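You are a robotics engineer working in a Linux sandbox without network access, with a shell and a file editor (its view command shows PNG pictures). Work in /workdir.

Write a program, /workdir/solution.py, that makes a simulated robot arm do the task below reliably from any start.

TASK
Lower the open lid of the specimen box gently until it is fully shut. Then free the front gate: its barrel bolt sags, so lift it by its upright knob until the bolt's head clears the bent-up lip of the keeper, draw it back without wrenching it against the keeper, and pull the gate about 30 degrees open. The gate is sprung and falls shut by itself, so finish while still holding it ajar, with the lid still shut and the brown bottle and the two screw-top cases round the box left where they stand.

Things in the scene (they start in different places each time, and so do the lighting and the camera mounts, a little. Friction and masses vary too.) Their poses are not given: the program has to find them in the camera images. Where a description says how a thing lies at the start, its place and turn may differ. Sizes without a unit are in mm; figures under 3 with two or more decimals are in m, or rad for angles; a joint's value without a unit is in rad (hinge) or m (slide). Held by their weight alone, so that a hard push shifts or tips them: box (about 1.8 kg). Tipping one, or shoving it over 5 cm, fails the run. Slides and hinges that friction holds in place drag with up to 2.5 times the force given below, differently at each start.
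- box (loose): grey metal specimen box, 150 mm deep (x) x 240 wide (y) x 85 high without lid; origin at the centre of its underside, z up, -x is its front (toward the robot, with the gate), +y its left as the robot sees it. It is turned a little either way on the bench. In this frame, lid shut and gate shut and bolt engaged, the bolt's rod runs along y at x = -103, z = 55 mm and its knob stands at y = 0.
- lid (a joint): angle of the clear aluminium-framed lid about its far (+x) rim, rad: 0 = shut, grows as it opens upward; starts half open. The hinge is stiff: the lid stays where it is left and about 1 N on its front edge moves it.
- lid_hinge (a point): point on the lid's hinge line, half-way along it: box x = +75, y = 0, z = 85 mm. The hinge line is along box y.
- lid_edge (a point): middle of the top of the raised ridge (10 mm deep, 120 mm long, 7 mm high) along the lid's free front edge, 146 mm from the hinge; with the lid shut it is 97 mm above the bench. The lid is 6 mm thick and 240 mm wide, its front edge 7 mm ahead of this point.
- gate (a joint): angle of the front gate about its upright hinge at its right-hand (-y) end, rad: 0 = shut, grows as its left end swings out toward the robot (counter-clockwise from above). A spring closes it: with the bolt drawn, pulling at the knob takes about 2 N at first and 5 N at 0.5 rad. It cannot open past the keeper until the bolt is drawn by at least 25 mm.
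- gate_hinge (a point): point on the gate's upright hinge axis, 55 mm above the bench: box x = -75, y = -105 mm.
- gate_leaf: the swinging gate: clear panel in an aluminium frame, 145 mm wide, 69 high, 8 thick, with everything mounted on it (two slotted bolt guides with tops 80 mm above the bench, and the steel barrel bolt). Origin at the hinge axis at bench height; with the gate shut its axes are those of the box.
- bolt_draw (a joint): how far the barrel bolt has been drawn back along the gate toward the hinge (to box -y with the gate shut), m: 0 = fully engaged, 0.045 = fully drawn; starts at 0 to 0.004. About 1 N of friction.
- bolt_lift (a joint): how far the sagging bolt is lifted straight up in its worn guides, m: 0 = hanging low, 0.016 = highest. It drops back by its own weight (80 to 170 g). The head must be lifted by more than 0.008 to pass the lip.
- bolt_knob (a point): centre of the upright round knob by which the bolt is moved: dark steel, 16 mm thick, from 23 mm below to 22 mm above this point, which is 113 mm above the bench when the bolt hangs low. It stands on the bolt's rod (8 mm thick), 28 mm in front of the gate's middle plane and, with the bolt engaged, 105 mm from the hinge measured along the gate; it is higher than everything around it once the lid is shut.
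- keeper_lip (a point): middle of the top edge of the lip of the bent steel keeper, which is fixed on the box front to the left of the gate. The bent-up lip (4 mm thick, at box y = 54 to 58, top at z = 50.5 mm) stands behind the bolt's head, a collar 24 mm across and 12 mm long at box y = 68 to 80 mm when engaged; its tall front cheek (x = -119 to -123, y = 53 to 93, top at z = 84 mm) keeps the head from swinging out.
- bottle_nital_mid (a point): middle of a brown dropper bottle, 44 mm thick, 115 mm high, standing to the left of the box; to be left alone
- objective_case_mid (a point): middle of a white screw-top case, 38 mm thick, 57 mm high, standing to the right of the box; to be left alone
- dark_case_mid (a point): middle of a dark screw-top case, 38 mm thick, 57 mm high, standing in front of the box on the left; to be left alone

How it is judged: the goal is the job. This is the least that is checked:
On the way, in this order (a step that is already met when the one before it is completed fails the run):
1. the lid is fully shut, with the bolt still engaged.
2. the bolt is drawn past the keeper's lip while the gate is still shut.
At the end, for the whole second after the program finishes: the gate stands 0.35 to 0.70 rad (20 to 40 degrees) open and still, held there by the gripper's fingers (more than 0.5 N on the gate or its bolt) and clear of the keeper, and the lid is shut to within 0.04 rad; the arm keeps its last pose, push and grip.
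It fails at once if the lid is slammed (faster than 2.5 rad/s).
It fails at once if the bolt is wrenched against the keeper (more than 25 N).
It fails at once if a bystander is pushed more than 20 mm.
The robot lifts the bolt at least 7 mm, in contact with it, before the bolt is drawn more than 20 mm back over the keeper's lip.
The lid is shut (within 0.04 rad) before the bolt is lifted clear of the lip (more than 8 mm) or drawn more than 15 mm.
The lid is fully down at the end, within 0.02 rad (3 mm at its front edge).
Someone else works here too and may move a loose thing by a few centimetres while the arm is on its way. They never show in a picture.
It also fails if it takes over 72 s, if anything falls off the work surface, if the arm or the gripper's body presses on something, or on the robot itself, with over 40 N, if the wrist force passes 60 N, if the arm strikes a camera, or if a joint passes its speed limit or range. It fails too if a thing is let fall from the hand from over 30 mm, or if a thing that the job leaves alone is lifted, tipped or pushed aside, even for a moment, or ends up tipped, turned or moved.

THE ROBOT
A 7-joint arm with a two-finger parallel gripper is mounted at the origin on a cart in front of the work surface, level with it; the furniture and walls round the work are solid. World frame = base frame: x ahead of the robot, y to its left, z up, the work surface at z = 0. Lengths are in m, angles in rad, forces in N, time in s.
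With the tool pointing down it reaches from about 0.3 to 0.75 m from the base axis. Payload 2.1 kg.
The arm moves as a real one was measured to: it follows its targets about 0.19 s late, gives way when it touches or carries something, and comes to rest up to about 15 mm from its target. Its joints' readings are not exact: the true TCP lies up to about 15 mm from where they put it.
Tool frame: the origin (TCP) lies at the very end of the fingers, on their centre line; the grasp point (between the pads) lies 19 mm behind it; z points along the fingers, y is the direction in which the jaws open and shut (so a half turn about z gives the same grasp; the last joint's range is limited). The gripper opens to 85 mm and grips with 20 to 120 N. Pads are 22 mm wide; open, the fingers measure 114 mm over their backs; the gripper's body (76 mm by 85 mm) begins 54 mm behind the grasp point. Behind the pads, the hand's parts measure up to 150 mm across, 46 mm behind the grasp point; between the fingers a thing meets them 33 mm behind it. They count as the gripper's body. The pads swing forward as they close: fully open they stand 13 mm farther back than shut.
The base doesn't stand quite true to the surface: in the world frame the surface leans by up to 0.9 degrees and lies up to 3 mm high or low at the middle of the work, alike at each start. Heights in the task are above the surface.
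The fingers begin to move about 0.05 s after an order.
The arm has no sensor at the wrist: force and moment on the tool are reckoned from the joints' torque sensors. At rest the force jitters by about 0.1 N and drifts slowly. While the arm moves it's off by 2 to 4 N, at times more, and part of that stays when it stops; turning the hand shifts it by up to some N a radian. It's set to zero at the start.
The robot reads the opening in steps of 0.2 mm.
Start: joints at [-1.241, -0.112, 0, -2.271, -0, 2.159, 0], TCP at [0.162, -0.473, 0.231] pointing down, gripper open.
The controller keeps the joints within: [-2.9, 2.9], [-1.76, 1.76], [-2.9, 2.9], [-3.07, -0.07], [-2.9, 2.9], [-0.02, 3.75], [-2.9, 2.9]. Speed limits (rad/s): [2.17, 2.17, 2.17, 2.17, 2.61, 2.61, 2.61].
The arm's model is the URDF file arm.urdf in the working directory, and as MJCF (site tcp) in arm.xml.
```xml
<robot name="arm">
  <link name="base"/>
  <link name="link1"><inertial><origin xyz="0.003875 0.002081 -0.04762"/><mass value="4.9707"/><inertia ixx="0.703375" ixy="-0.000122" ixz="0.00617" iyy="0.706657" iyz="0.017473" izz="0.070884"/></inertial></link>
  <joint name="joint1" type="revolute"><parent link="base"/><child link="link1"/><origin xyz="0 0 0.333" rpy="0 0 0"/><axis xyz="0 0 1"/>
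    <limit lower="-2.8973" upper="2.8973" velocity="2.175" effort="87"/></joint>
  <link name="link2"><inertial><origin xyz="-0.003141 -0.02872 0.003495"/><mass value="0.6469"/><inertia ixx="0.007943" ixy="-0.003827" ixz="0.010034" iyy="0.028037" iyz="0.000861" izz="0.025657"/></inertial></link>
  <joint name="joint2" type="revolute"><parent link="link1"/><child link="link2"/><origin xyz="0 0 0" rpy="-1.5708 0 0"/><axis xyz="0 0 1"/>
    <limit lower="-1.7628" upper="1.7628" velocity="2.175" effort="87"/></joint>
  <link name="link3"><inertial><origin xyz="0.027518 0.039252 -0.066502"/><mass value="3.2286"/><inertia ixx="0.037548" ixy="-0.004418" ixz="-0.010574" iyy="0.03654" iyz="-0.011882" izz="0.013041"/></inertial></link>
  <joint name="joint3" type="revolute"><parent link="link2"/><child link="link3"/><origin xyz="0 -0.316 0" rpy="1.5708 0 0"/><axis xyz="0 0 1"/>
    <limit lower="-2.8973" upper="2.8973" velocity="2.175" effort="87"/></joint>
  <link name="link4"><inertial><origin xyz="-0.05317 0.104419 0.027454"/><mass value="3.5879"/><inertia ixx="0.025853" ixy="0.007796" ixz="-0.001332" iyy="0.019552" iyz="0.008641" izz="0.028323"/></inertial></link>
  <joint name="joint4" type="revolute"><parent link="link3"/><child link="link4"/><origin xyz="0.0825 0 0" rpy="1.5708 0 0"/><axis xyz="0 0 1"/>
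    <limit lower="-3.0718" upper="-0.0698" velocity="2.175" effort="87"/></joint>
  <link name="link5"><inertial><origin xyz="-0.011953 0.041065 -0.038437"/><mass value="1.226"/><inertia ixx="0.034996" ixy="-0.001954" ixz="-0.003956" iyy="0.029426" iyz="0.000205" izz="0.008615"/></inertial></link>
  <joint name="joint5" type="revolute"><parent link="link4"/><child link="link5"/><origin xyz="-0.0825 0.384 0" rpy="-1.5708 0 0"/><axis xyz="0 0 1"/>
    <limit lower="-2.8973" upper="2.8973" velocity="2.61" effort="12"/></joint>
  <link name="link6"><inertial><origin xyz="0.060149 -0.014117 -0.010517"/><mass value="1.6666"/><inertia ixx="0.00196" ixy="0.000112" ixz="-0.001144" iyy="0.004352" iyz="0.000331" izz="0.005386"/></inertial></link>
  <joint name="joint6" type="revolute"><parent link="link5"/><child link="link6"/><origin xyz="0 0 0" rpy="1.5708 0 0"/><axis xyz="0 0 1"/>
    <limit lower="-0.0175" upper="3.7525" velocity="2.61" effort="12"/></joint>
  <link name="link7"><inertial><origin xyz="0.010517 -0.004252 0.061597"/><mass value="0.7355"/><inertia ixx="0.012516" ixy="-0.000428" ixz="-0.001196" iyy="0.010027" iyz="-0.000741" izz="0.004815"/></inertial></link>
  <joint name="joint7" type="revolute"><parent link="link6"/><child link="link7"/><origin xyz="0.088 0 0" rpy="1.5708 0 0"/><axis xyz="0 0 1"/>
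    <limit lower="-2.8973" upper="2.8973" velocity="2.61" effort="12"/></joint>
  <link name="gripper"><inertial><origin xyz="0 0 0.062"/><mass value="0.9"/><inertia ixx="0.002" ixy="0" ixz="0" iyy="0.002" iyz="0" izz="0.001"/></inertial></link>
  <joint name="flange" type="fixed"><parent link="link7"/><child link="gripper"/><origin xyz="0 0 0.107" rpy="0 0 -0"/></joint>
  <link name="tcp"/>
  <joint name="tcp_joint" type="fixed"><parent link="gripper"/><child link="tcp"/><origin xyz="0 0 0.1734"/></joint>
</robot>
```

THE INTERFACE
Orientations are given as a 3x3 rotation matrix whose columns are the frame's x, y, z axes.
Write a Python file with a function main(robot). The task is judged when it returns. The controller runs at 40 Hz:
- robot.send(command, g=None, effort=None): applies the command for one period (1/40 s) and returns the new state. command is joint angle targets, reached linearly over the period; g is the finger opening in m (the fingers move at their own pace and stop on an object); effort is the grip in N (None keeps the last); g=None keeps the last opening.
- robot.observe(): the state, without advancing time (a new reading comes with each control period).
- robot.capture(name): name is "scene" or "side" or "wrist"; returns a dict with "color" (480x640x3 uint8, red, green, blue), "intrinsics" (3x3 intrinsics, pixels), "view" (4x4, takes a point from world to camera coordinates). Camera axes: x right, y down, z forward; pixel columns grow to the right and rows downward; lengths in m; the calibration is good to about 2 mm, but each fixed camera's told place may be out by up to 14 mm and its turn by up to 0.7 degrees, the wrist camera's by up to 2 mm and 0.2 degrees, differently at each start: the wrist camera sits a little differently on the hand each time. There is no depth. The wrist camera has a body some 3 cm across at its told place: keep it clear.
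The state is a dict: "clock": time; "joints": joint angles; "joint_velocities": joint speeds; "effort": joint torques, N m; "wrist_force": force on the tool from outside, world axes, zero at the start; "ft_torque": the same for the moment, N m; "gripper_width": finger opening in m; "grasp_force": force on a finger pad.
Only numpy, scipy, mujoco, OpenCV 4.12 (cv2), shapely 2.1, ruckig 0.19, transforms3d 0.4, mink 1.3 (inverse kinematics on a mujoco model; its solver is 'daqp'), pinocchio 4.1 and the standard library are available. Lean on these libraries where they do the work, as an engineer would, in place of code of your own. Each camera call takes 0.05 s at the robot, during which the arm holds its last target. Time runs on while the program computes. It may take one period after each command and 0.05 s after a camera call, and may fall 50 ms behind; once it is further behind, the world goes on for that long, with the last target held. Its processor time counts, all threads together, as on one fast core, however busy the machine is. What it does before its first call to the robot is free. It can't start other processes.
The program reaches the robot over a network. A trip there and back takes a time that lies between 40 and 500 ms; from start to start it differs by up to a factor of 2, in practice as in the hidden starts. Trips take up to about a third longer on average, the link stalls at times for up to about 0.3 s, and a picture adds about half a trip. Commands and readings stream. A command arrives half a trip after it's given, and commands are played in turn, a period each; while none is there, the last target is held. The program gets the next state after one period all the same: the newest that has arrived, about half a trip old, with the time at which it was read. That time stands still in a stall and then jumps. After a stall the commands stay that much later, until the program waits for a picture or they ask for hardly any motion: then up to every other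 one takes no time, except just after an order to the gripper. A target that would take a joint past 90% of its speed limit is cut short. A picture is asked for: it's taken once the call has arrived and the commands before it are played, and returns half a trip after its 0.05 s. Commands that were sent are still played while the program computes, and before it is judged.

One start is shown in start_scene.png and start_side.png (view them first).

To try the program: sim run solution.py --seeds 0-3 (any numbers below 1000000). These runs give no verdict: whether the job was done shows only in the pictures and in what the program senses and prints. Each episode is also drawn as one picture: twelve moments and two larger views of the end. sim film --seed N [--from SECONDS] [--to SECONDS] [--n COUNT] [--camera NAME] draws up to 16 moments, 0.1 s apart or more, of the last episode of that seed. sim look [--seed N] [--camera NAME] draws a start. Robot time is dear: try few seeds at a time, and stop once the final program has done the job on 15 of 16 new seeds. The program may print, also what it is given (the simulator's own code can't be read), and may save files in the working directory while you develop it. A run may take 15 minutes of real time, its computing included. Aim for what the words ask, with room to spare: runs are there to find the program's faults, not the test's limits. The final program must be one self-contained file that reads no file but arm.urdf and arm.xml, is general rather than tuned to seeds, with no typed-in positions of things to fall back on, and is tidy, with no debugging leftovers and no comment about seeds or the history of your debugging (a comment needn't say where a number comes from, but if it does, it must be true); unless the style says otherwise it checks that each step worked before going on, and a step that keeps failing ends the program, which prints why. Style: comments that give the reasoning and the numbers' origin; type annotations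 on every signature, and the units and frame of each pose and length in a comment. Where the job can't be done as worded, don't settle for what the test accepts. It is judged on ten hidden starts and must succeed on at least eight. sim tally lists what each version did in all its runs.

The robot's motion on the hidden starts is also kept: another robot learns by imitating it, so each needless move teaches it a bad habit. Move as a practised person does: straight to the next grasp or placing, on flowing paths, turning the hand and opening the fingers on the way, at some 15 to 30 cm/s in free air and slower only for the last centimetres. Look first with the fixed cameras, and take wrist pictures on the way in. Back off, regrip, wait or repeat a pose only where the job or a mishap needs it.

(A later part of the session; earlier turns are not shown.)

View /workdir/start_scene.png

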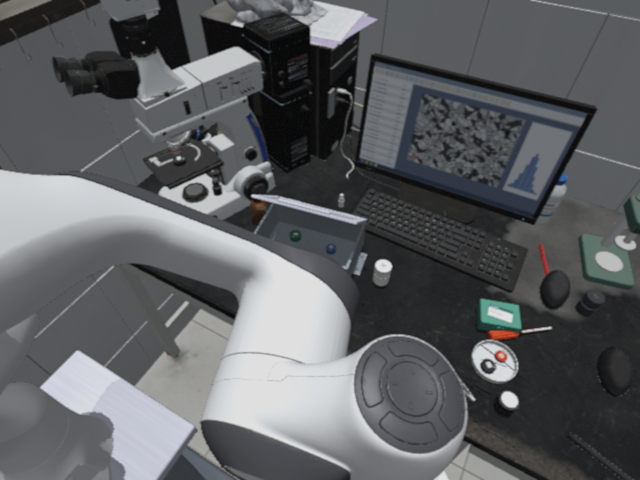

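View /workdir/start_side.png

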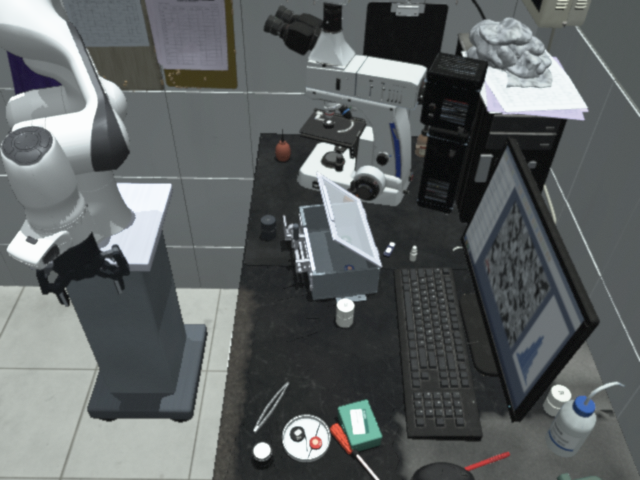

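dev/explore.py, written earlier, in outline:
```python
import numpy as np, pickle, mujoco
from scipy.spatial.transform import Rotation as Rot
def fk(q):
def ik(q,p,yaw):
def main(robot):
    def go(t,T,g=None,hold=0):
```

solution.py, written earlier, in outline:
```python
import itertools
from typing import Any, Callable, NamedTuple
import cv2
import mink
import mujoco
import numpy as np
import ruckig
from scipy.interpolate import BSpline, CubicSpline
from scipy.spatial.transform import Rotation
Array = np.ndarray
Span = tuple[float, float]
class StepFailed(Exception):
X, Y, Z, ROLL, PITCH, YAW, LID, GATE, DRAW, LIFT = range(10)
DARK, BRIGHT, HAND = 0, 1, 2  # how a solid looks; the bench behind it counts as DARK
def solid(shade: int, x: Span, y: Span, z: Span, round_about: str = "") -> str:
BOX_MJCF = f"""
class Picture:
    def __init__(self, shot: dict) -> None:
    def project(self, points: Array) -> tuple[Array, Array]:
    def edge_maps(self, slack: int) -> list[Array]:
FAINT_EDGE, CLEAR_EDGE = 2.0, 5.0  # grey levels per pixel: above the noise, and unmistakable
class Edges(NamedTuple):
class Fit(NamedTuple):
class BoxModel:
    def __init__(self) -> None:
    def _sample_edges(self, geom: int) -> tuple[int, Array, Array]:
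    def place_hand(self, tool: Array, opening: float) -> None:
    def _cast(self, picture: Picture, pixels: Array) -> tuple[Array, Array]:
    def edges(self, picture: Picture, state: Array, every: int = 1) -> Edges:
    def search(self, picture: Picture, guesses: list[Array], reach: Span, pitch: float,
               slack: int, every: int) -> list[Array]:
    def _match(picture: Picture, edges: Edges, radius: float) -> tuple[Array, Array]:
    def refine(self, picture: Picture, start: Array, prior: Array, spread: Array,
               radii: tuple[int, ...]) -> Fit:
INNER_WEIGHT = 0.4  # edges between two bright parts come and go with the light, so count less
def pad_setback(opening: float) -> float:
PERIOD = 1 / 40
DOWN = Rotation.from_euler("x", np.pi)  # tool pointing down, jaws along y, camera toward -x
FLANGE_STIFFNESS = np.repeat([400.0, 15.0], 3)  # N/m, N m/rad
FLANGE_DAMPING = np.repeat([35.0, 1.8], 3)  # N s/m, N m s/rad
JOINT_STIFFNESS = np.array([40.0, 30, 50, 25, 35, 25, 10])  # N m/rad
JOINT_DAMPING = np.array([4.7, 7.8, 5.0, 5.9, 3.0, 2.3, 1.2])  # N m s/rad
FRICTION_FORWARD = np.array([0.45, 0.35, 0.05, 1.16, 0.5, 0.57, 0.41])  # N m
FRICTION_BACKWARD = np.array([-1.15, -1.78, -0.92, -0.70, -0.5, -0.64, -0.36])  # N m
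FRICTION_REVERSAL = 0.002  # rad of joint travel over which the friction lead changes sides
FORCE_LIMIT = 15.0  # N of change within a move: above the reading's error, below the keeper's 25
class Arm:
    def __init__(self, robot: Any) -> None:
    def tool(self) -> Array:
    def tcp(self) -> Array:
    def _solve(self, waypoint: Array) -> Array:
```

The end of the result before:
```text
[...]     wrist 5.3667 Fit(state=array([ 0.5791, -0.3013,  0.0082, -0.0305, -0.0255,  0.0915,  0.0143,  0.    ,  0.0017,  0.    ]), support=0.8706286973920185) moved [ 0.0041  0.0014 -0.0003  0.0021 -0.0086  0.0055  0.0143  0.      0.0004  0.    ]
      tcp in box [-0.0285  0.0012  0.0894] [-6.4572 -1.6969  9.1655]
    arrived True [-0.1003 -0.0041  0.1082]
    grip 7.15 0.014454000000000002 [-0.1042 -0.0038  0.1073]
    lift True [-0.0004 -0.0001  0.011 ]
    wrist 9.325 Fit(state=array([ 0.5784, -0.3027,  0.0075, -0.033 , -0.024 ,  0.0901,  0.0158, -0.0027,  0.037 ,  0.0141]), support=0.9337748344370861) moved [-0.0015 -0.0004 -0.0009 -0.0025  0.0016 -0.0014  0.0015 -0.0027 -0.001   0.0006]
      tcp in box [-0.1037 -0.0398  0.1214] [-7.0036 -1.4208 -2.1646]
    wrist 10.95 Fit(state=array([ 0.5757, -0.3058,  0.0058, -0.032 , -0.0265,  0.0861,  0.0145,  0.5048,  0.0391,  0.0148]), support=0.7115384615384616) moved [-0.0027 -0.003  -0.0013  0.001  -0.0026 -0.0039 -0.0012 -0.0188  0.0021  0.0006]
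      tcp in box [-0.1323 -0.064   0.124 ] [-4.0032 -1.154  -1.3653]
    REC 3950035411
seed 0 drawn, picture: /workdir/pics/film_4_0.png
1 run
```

View /workdir/pics/film_4_0.png

```bash
cd /workdir; cat > dev/show.py <<'E'
import sys,pickle;sys.path[:0]=['.','dev']
from solution import *
from explore import fk
np.set_printoptions(precision=1,suppress=True,linewidth=200)
def draw(B,shot,st,s=1.5):
    P=Picture(shot);e=B.edges(P,st);im=cv2.resize(shot['color'][...,::-1],None,fx=s,fy=s,interpolation=cv2.INTER_CUBIC)
    for p,sg in zip(e.pixels,e.signed): cv2.circle(im,tuple(np.rint((p+.5)*s-.5).astype(int)),1,(0,0,255) if sg else (0,200,0),-1)
    return im
def tool(s):
    p,R=fk(s['joints']);T=np.eye(4);T[:3,:3]=R;T[:3,3]=p;return T
def fits(log,pics,last):
    for n,shot,s,b,k in pics:
        if n!='wrist':continue
        st=(log[k][3] if k<len(log) else last).copy();T=tool(s);lever=T[:3,3]-st[:3];st[:3]+=lever-Rotation.from_euler('XY',st[3:5]).apply(lever)
        yield shot,s,st,T
if __name__=='__main__':
  log,pics,last=pickle.load(open(f'data/run_{sys.argv[1]}.pkl','rb'));B=BoxModel();ims=[]
  for shot,s,st,T in fits(log,pics,last):
    B.place_hand(T,s['gripper_width']);ims.append(draw(B,shot,st))
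  while len(ims)<4: ims.append(ims[0]*0)
  cv2.imwrite('m.png',np.vstack([np.hstack(ims[:2]),np.hstack(ims[-2:])]))
  if len(sys.argv)>2:
   for i,(c,w,s,b) in enumerate(log):
    if i%int(sys.argv[2])==0:
        U=Rotation.from_euler('z',-b[5]);p,R=fk(s['joints']);e=(Rotation.from_matrix(R)*DOWN.inv()).as_euler('XYZ')
        print(i,'%.2f'%s['clock'],U.apply(w[:3]-b[:3])*1e3,U.apply(p-b[:3])*1e3,(e-w[3:6])*1e3,U.apply(s['wrist_force']),'%.1f %.0f'%(s['gripper_width']*1e3,s['grasp_force']))
E
python dev/show.py 3950035411 4
```

View /workdir/m.png

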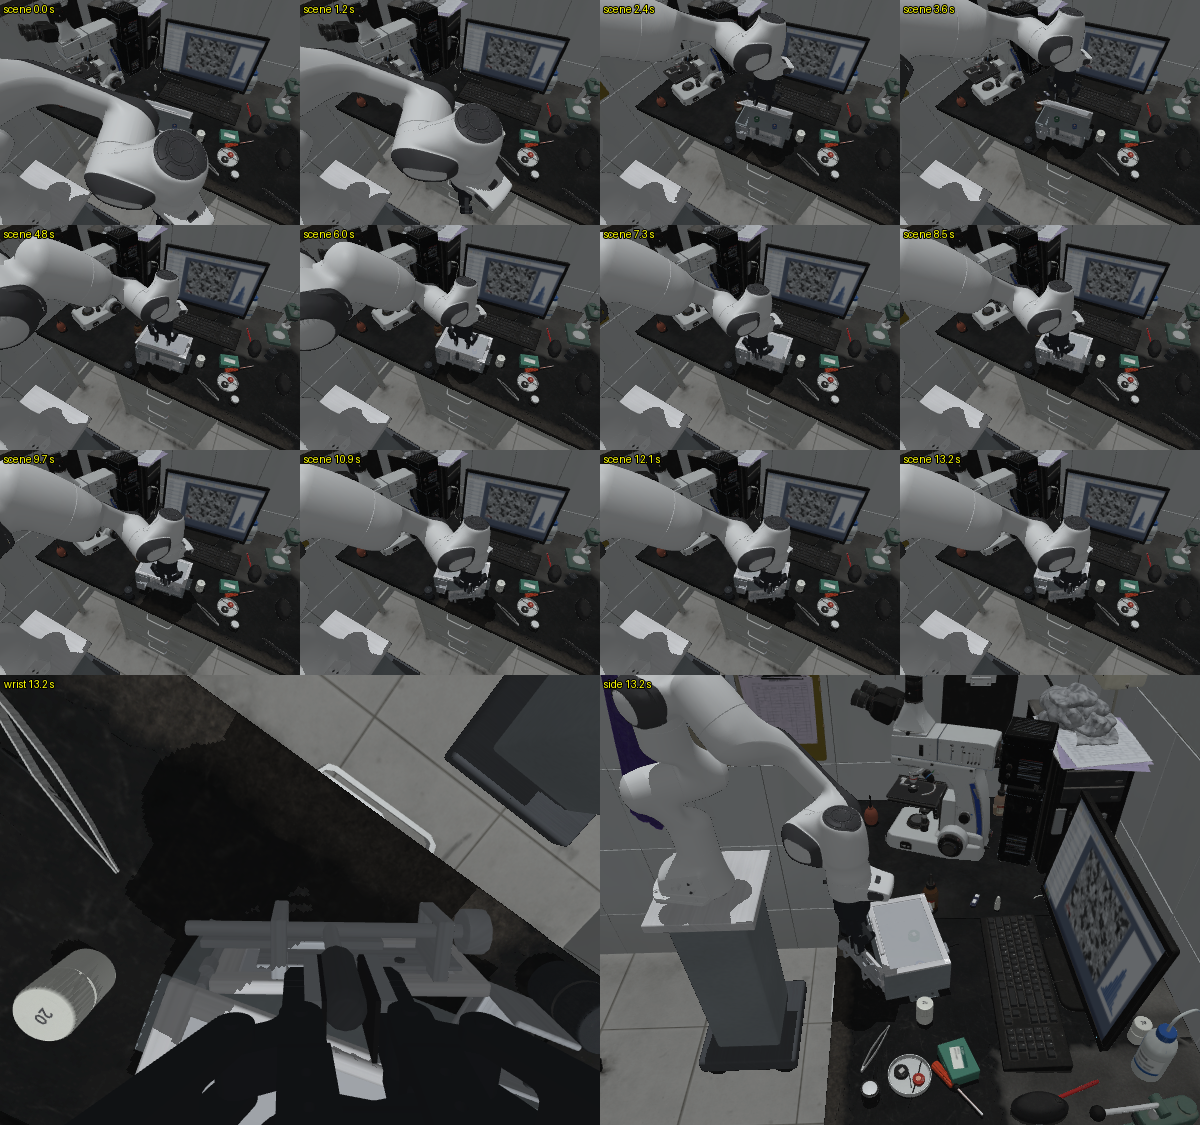

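```text
0 0.57 [-415.6 -144.6  232.1] [-415.6 -144.6  232.1] [0. 0. 0.] [-0.1 -0.3 -0. ] 85.4 0
4 0.67 [-414.9 -144.4  232.1] [-415.6 -144.7  232.1] [-0.  -0.  -2.4] [-0.1 -0.2  0.1] 85.4 0
8 0.77 [-410.  -142.6  232.1] [-415.6 -144.7  232.1] [ -0.   -0.  -18.9] [-0.1 -0.3 -0. ] 84.1 0
12 0.87 [-398.2 -138.3  232.1] [-415.  -144.5  232.1] [ -0.1   0.  -56.9] [-0.6 -0.8  0.3] 71.0 0
16 0.97 [-379.3 -131.4  232.2] [-410.3 -143.   231.9] [   0.2    0.5 -105. ] [-0.9 -0.6 -1.1] 56.5 0
20 1.07 [-354.7 -122.4  232.3] [-399.1 -138.6  231.9] [   0.     1.7 -150.2] [-1.6 -0.5 -0.4] 46.0 0
24 1.16 [-328.  -112.6  232.3] [-383.1 -132.6  232.1] [  -1.     3.4 -184.6] [-2.5 -0.5 -0.2] 46.0 0
28 1.27 [-301.3 -102.9  232.4] [-357.8 -123.4  232.4] [  -3.1    5.8 -187.3] [-1.8 -0.3  0.9] 46.0 0
32 1.37 [-274.6  -93.1  232.5] [-332.3 -113.9  232.5] [  -5.3    7.9 -188.1] [-2.6  1.7 -1.6] 46.0 0
36 1.47 [-247.9  -83.3  232.5] [-306.  -104.9  232.8] [  -7.3    9.  -188.1] [-2.   0.4 -0.4] 46.0 0
40 1.57 [-221.1  -73.5  232.6] [-279.3  -95.7  232.9] [  -8.2    9.3 -188.3] [-4.3  1.1 -1.4] 46.0 0
44 1.67 [-194.4  -63.8  232.6] [-252.4  -86.4  232.9] [  -8.2    8.6 -188.6] [-3.3  2.8 -2.3] 46.0 0
48 1.77 [-167.7  -54.   232.6] [-225.2  -76.7  232.8] [  -7.2    6.7 -189.3] [-2.8  0.9 -3. ] 46.0 0
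52 1.87 [-141.   -44.2  232.7] [-197.7  -66.6  232.8] [  -4.6    3.4 -190.5] [-4.1  1.6 -2. ] 46.0 0
56 1.97 [-114.3  -34.5  232.7] [-169.9  -56.1  232.8] [  -0.    -1.1 -192.3] [-3.3  1.5 -1.3] 46.0 0
60 2.07 [-87.5 -24.7 232.7] [-142.1  -45.3  232.9] [   5.7   -5.8 -194. ] [-5.5 -0.9 -2.8] 46.0 0
64 2.17 [-62.  -15.4 232.7] [-115.   -35.1  233.1] [   8.6   -7.5 -190.6] [-4.2  0.5 -1.5] 46.0 0
68 2.27 [-41.4  -7.8 232.7] [-88.2 -25.  233.1] [  10.    -7.7 -170.1] [-7.  -0.5 -0.4] 46.0 0
72 2.37 [-27.9  -2.9 232.7] [-62.5 -15.5 233.2] [  10.9   -7.4 -129.5] [-5. -2. -3.] 46.0 0
76 2.47 [-21.4  -0.5 232.7] [-41.7  -7.5 233.1] [ 11.2  -6.9 -80.5] [-3.9 -0.4 -0.8] 46.0 0
80 2.57 [-20.   -0.  232.7] [-27.8  -2.  233.1] [ 11.1  -6.1 -36.9] [-2.9 -1.  -0.6] 46.0 0
84 3.15 [-29.6   8.5 224.5] [-28.9  10.3 224.7] [ 9.5 -4.8 -3.6] [-4.9 -1.9 -1.8] 46.0 0
88 3.25 [-28.8   8.3 224.4] [-28.9  10.3 224.7] [10.  -4.6 -3.5] [-4.9 -1.9 -1.6] 46.0 0
92 3.35 [-26.    7.9 224. ] [-28.9  10.3 224.7] [11.8 -3.6 -3.3] [-5.  -1.9 -1.4] 46.0 0
96 3.44 [-20.9   7.  223.1] [-28.4  10.2 224.6] [14.9 -2.1 -2.2] [-5.8 -1.8 -1.5] 46.0 0
100 3.55 [-13.5   5.8 221.5] [-25.7   9.8 224.2] [18.2 -0.6 -1.4] [-6.9 -0.2 -1.3] 46.0 0
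104 3.65 [ -3.9   4.2 218.6] [-20.8   8.9 223.4] [21.5  1.1 -1.1] [-6.4 -1.3 -2.3] 46.0 0
108 3.75 [  7.2   2.3 213.1] [-13.6   7.8 221.9] [24.5  2.8 -0.9] [-6.5 -0.4 -2.9] 46.0 0
112 3.85 [ 16.7   0.6 202.8] [ -4.2   6.4 219.1] [25.5  3.4 -0.9] [-6.8 -2.4  0.2] 46.0 0
116 3.95 [ 18.7   0.  188.3] [  7.    4.6 214. ] [21.1  0.5 -1.5] [-6.8 -1.   0.1] 46.0 0
120 4.05 [ 14.4  -0.  174.2] [ 16.6   2.7 204.1] [14.6 -2.8 -2.7] [-4.6  0.5 -0.3] 46.0 0
124 4.15 [  5.4  -0.  162.5] [ 18.8   1.8 189.7] [11.3 -3.4 -3.7] [-3.8  0.1 -0.4] 46.0 0
128 4.25 [ -4.7  -0.  151.7] [ 14.5   1.7 175.1] [10.3 -2.1 -4. ] [-2.9 -1.8 -0.2] 46.0 0
132 4.35 [-13.   -0.  139.4] [  5.4   1.9 162.1] [10.8  0.1 -5. ] [-6.1 -2.3 -3.7] 46.0 0
136 4.45 [-19.6  -0.  126.4] [ -4.1   1.9 150.8] [10.4 -0.7 -4. ] [-3.9 -1.7  0.3] 46.0 1
140 4.55 [-24.    0.  114.1] [-11.2   1.9 139.6] [10.3 -3.8 -3.9] [-4.1 -1.2  2. ] 46.0 1
144 4.65 [-26.6   0.  103.6] [-16.9   2.  127.8] [ 9.4 -6.6 -3.5] [-5.  -1.8  0.5] 46.0 1
148 4.75 [-27.9  -0.   95.4] [-20.9   2.  116.2] [ 8.6 -8.1 -2.3] [-4.2 -1.9  0.2] 46.0 1
152 4.85 [-28.6   0.   89.6] [-23.2   2.  105.8] [ 8.6 -8.7 -2.2] [-4.2 -2.   0.4] 46.0 1
156 4.95 [-29.   -0.   86.2] [-24.5   2.   97.1] [ 9.1 -9.1 -2.3] [-4.  -0.8 -0.6] 46.0 1
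160 5.05 [-29.1  -0.   85. ] [-25.1   2.1  90. ] [ 9.7 -9.4 -2.4] [-3.5 -1.9  0.8] 46.0 1
164 5.62 [-32.6  -0.8  85.7] [-28.5   1.2  89.4] [ 7.9 -9.9 -3. ] [-6.7 -1.1  9. ] 46.0 5
168 5.72 [-32.4  -0.8  86.9] [-28.5   1.2  89.4] [ 7.7 -9.5 -3.3] [-6.7 -1.2  9.1] 46.0 5
172 5.82 [-32.2  -1.   91.4] [-28.5   1.2  89.4] [ 7.3 -8.  -4.3] [-6.6 -1.1  9. ] 46.0 5
176 5.92 [-34.4  -1.3  99.5] [-28.6   1.2  89.6] [ 6.6 -4.9 -6. ] [-4.3 -2.6  2.4] 46.0 1
180 6.03 [-44.1  -1.6 106.4] [-30.    1.3  89.9] [ 6.9  1.7 -6.6] [-6.1 -0.9 -1.6] 46.0 0
184 6.12 [-58.4  -1.7 108.7] [-34.    0.2  92.4] [ 6.   8.4 -4. ] [-4.3 -0.5 -3.2] 46.0 0
188 6.22 [-73.1  -1.7 108.9] [-45.6  -2.2  98.3] [ 0.  11.6  0.1] [-4.4 -3.2 -1.8] 46.0 0
192 6.33 [-86.   -1.7 108.2] [-59.2  -4.  103.2] [-4.8  8.8  1.7] [-5.1 -0.  -0.7] 46.0 0
196 6.42 [-95.4  -1.7 107.6] [-73.2  -4.8 106.7] [-8.2  6.3  2.6] [-6.2 -1.3  0.3] 46.0 0
200 6.53 [-100.9   -1.7  107.2] [-86.   -4.8 108.3] [-10.1   5.2   3.2] [-5.8 -2.  -0.9] 46.0 0
204 6.62 [-102.8   -1.7  107. ] [-95.6  -4.4 108.5] [-10.6   5.    3.7] [-6.5 -0.9 -0.4] 46.0 0
208 6.72 [-103.    -1.7  107. ] [-101.4   -4.   108. ] [-10.3   5.1   3.9] [-5.2  0.4 -1.5] 46.0 0
212 6.83 [-103.    -1.7  107. ] [-103.7   -3.8  107.5] [-9.7  5.3  3.8] [-6.4  0.1 -1.7] 46.0 0
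216 6.92 [-103.    -1.7  107. ] [-104.1   -3.8  107.2] [-9.4  5.5  3.6] [-6.1  0.6 -1.7] 44.7 0
220 7.03 [-103.    -1.7  107. ] [-104.2   -3.8  107.1] [-9.3  5.5  3.5] [-6.3  0.3 -1.9] 30.2 0
224 7.12 [-103.    -1.7  107. ] [-104.2   -3.8  107.1] [-9.   5.4  3.2] [-8.   0.8  0.5] 15.3 14
228 7.22 [-103.    -1.8  107. ] [-104.3   -3.8  107.3] [-8.8  4.8  2.9] [-5.6  0.3 -1.6] 14.5 40
232 7.32 [-103.1   -1.9  107.8] [-104.3   -3.8  107.3] [-8.6  4.7  3. ] [-5.5  0.1 -1.6] 14.5 40
236 7.42 [-103.3   -2.3  110.5] [-104.3   -3.8  107.3] [-8.6  4.6  2.9] [-5.4  0.  -1.9] 14.5 40
240 7.53 [-103.6   -2.9  114.4] [-104.3   -3.8  107.4] [-8.5  4.4  3. ] [-4.6 -0.1 -3.4] 14.5 40
244 7.62 [-103.9   -3.4  118.2] [-104.4   -3.9  108.5] [-7.7  4.   3.2] [-3.9  0.7 -4.3] 14.5 40
248 7.72 [-104.1   -3.7  120.3] [-104.4   -3.9  111.1] [-6.2  4.9  3.5] [-3.8  0.8 -4.3] 14.5 40
252 7.83 [-104.2   -3.8  120.8] [-104.5   -3.9  114.9] [-4.9  6.3  3.7] [-4.2  0.5 -3.5] 14.5 40
256 7.92 [-104.2   -3.8  120.8] [-104.6   -3.9  117.6] [-4.6  6.7  3.7] [-3.5  0.2 -3.5] 14.5 40
260 8.03 [-104.2   -3.8  120.8] [-104.6   -3.9  118.8] [-4.9  6.6  3.7] [-4.   0.1 -2.9] 14.5 40
264 8.12 [-104.2   -4.3  120.8] [-104.6   -3.9  119.3] [-5.1  6.5  3.6] [-3.6  0.5 -2.9] 14.5 40
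268 8.22 [-104.2   -6.5  120.8] [-104.6   -3.9  119.5] [-5.2  6.4  3.6] [-3.7  0.3 -2.7] 14.5 40
272 8.32 [-104.2  -11.   120.8] [-104.7   -4.1  119.6] [-5.1  6.6  3.7] [-3.6  0.8 -2.5] 14.5 40
276 8.43 [-104.2  -16.8  120.8] [-104.6   -5.1  119.8] [-4.5  6.9  3.9] [-4.7  1.3 -2.3] 14.5 40
280 8.53 [-104.2  -22.7  120.8] [-104.6   -8.4  119.8] [-2.9  7.3  3.7] [-4.5  0.9 -2.6] 14.5 40
284 8.62 [-104.2  -28.6  120.8] [-104.7  -13.8  119.9] [-1.5  6.6  3. ] [-5.6  0.  -3.4] 14.5 40
288 8.72 [-104.2  -34.2  120.8] [-104.8  -20.   120. ] [-0.5  5.5  2.3] [-5.5  0.4 -2.4] 14.5 40
292 8.82 [-104.2  -38.1  120.8] [-104.9  -26.3  120.1] [0.4 4.3 1.5] [-5.5  1.2 -3.2] 14.5 40
296 8.93 [-104.2  -39.8  120.8] [-104.9  -32.3  120.2] [1.2 3.3 0.9] [-5.4  0.4 -2.2] 14.5 40
300 9.03 [-104.2  -40.1  120.8] [-105.   -36.8  120.4] [1.5 2.3 0.4] [-7.4 -1.5 -2.7] 14.5 40
304 9.43 [-102.9  -40.2  121.6] [-103.7  -39.8  121.4] [ 1.3  1.3 -0.9] [-7.1 -0.8 -2.2] 14.5 40
308 9.53 [-103.6  -40.5  121.6] [-103.7  -39.8  121.4] [  1.6   1.1 -10.4] [-7.  -0.9 -2.2] 14.5 40
312 9.62 [-105.6  -41.3  121.5] [-103.7  -39.8  121.4] [  2.3   0.7 -37.1] [-6.8 -0.7 -2.2] 14.5 40
316 9.72 [-108.9  -42.7  121.5] [-104.   -40.2  121.4] [  3.2   0.1 -76.5] [-5.3 -1.8 -2.3] 14.5 40
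320 9.82 [-112.9  -44.8  121.4] [-105.4  -41.   121.3] [   3.9    0.2 -114.2] [-4.4 -1.5 -1.3] 14.5 40
324 9.93 [-116.7  -47.4  121.4] [-108.6  -42.4  121. ] [   3.7    0.2 -135.4] [-3.7 -1.6  0.4] 14.5 40
328 10.03 [-120.4  -50.2  121.4] [-112.7  -44.6  120.9] [   3.8    0.1 -140.7] [-5.2 -0.5 -3.2] 14.5 40
332 10.12 [-123.8  -53.3  121.4] [-116.8  -47.2  120.8] [   4.3    0.1 -141. ] [-1.6  2.  -1.6] 14.5 40
336 10.22 [-127.   -56.5  121.4] [-120.7  -49.9  120.7] [   5.    -0.1 -141.1] [-2.9 -1.3 -3.6] 14.5 40
340 10.32 [-129.7  -59.5  121.4] [-124.3  -53.1  120.8] [   5.6   -0.6 -133.7] [-2.8 -0.3 -1.6] 14.5 40
344 10.42 [-131.4  -61.6  121.4] [-127.3  -56.3  120.9] [   6.    -1.5 -114.2] [-3.2  0.1 -2.3] 14.5 40
348 10.53 [-132.3  -62.7  121.4] [-130.9  -60.   121.1] [  5.9  -1.9 -71.5] [-4.5 -0.4 -2.9] 14.5 40
352 10.62 [-132.4  -62.9  121.4] [-133.4  -62.7  121.3] [  5.   -1.8 -38.3] [-3.6 -0.9 -2. ] 14.5 40
356 11.03 [-128.9  -60.5  123.4] [-132.4  -64.1  124. ] [  2.4  -2.  -10.2] [-4.1 -0.8 -1.4] 14.5 40
360 11.12 [-128.9  -60.5  123.4] [-132.3  -64.1  124. ] [  2.4  -2.  -10.1] [-4.1 -0.9 -1.6] 14.5 40
364 11.22 [-128.9  -60.5  123.4] [-132.3  -64.1  124. ] [  2.4  -2.  -10.1] [-4.1 -0.9 -1.5] 14.5 40
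```

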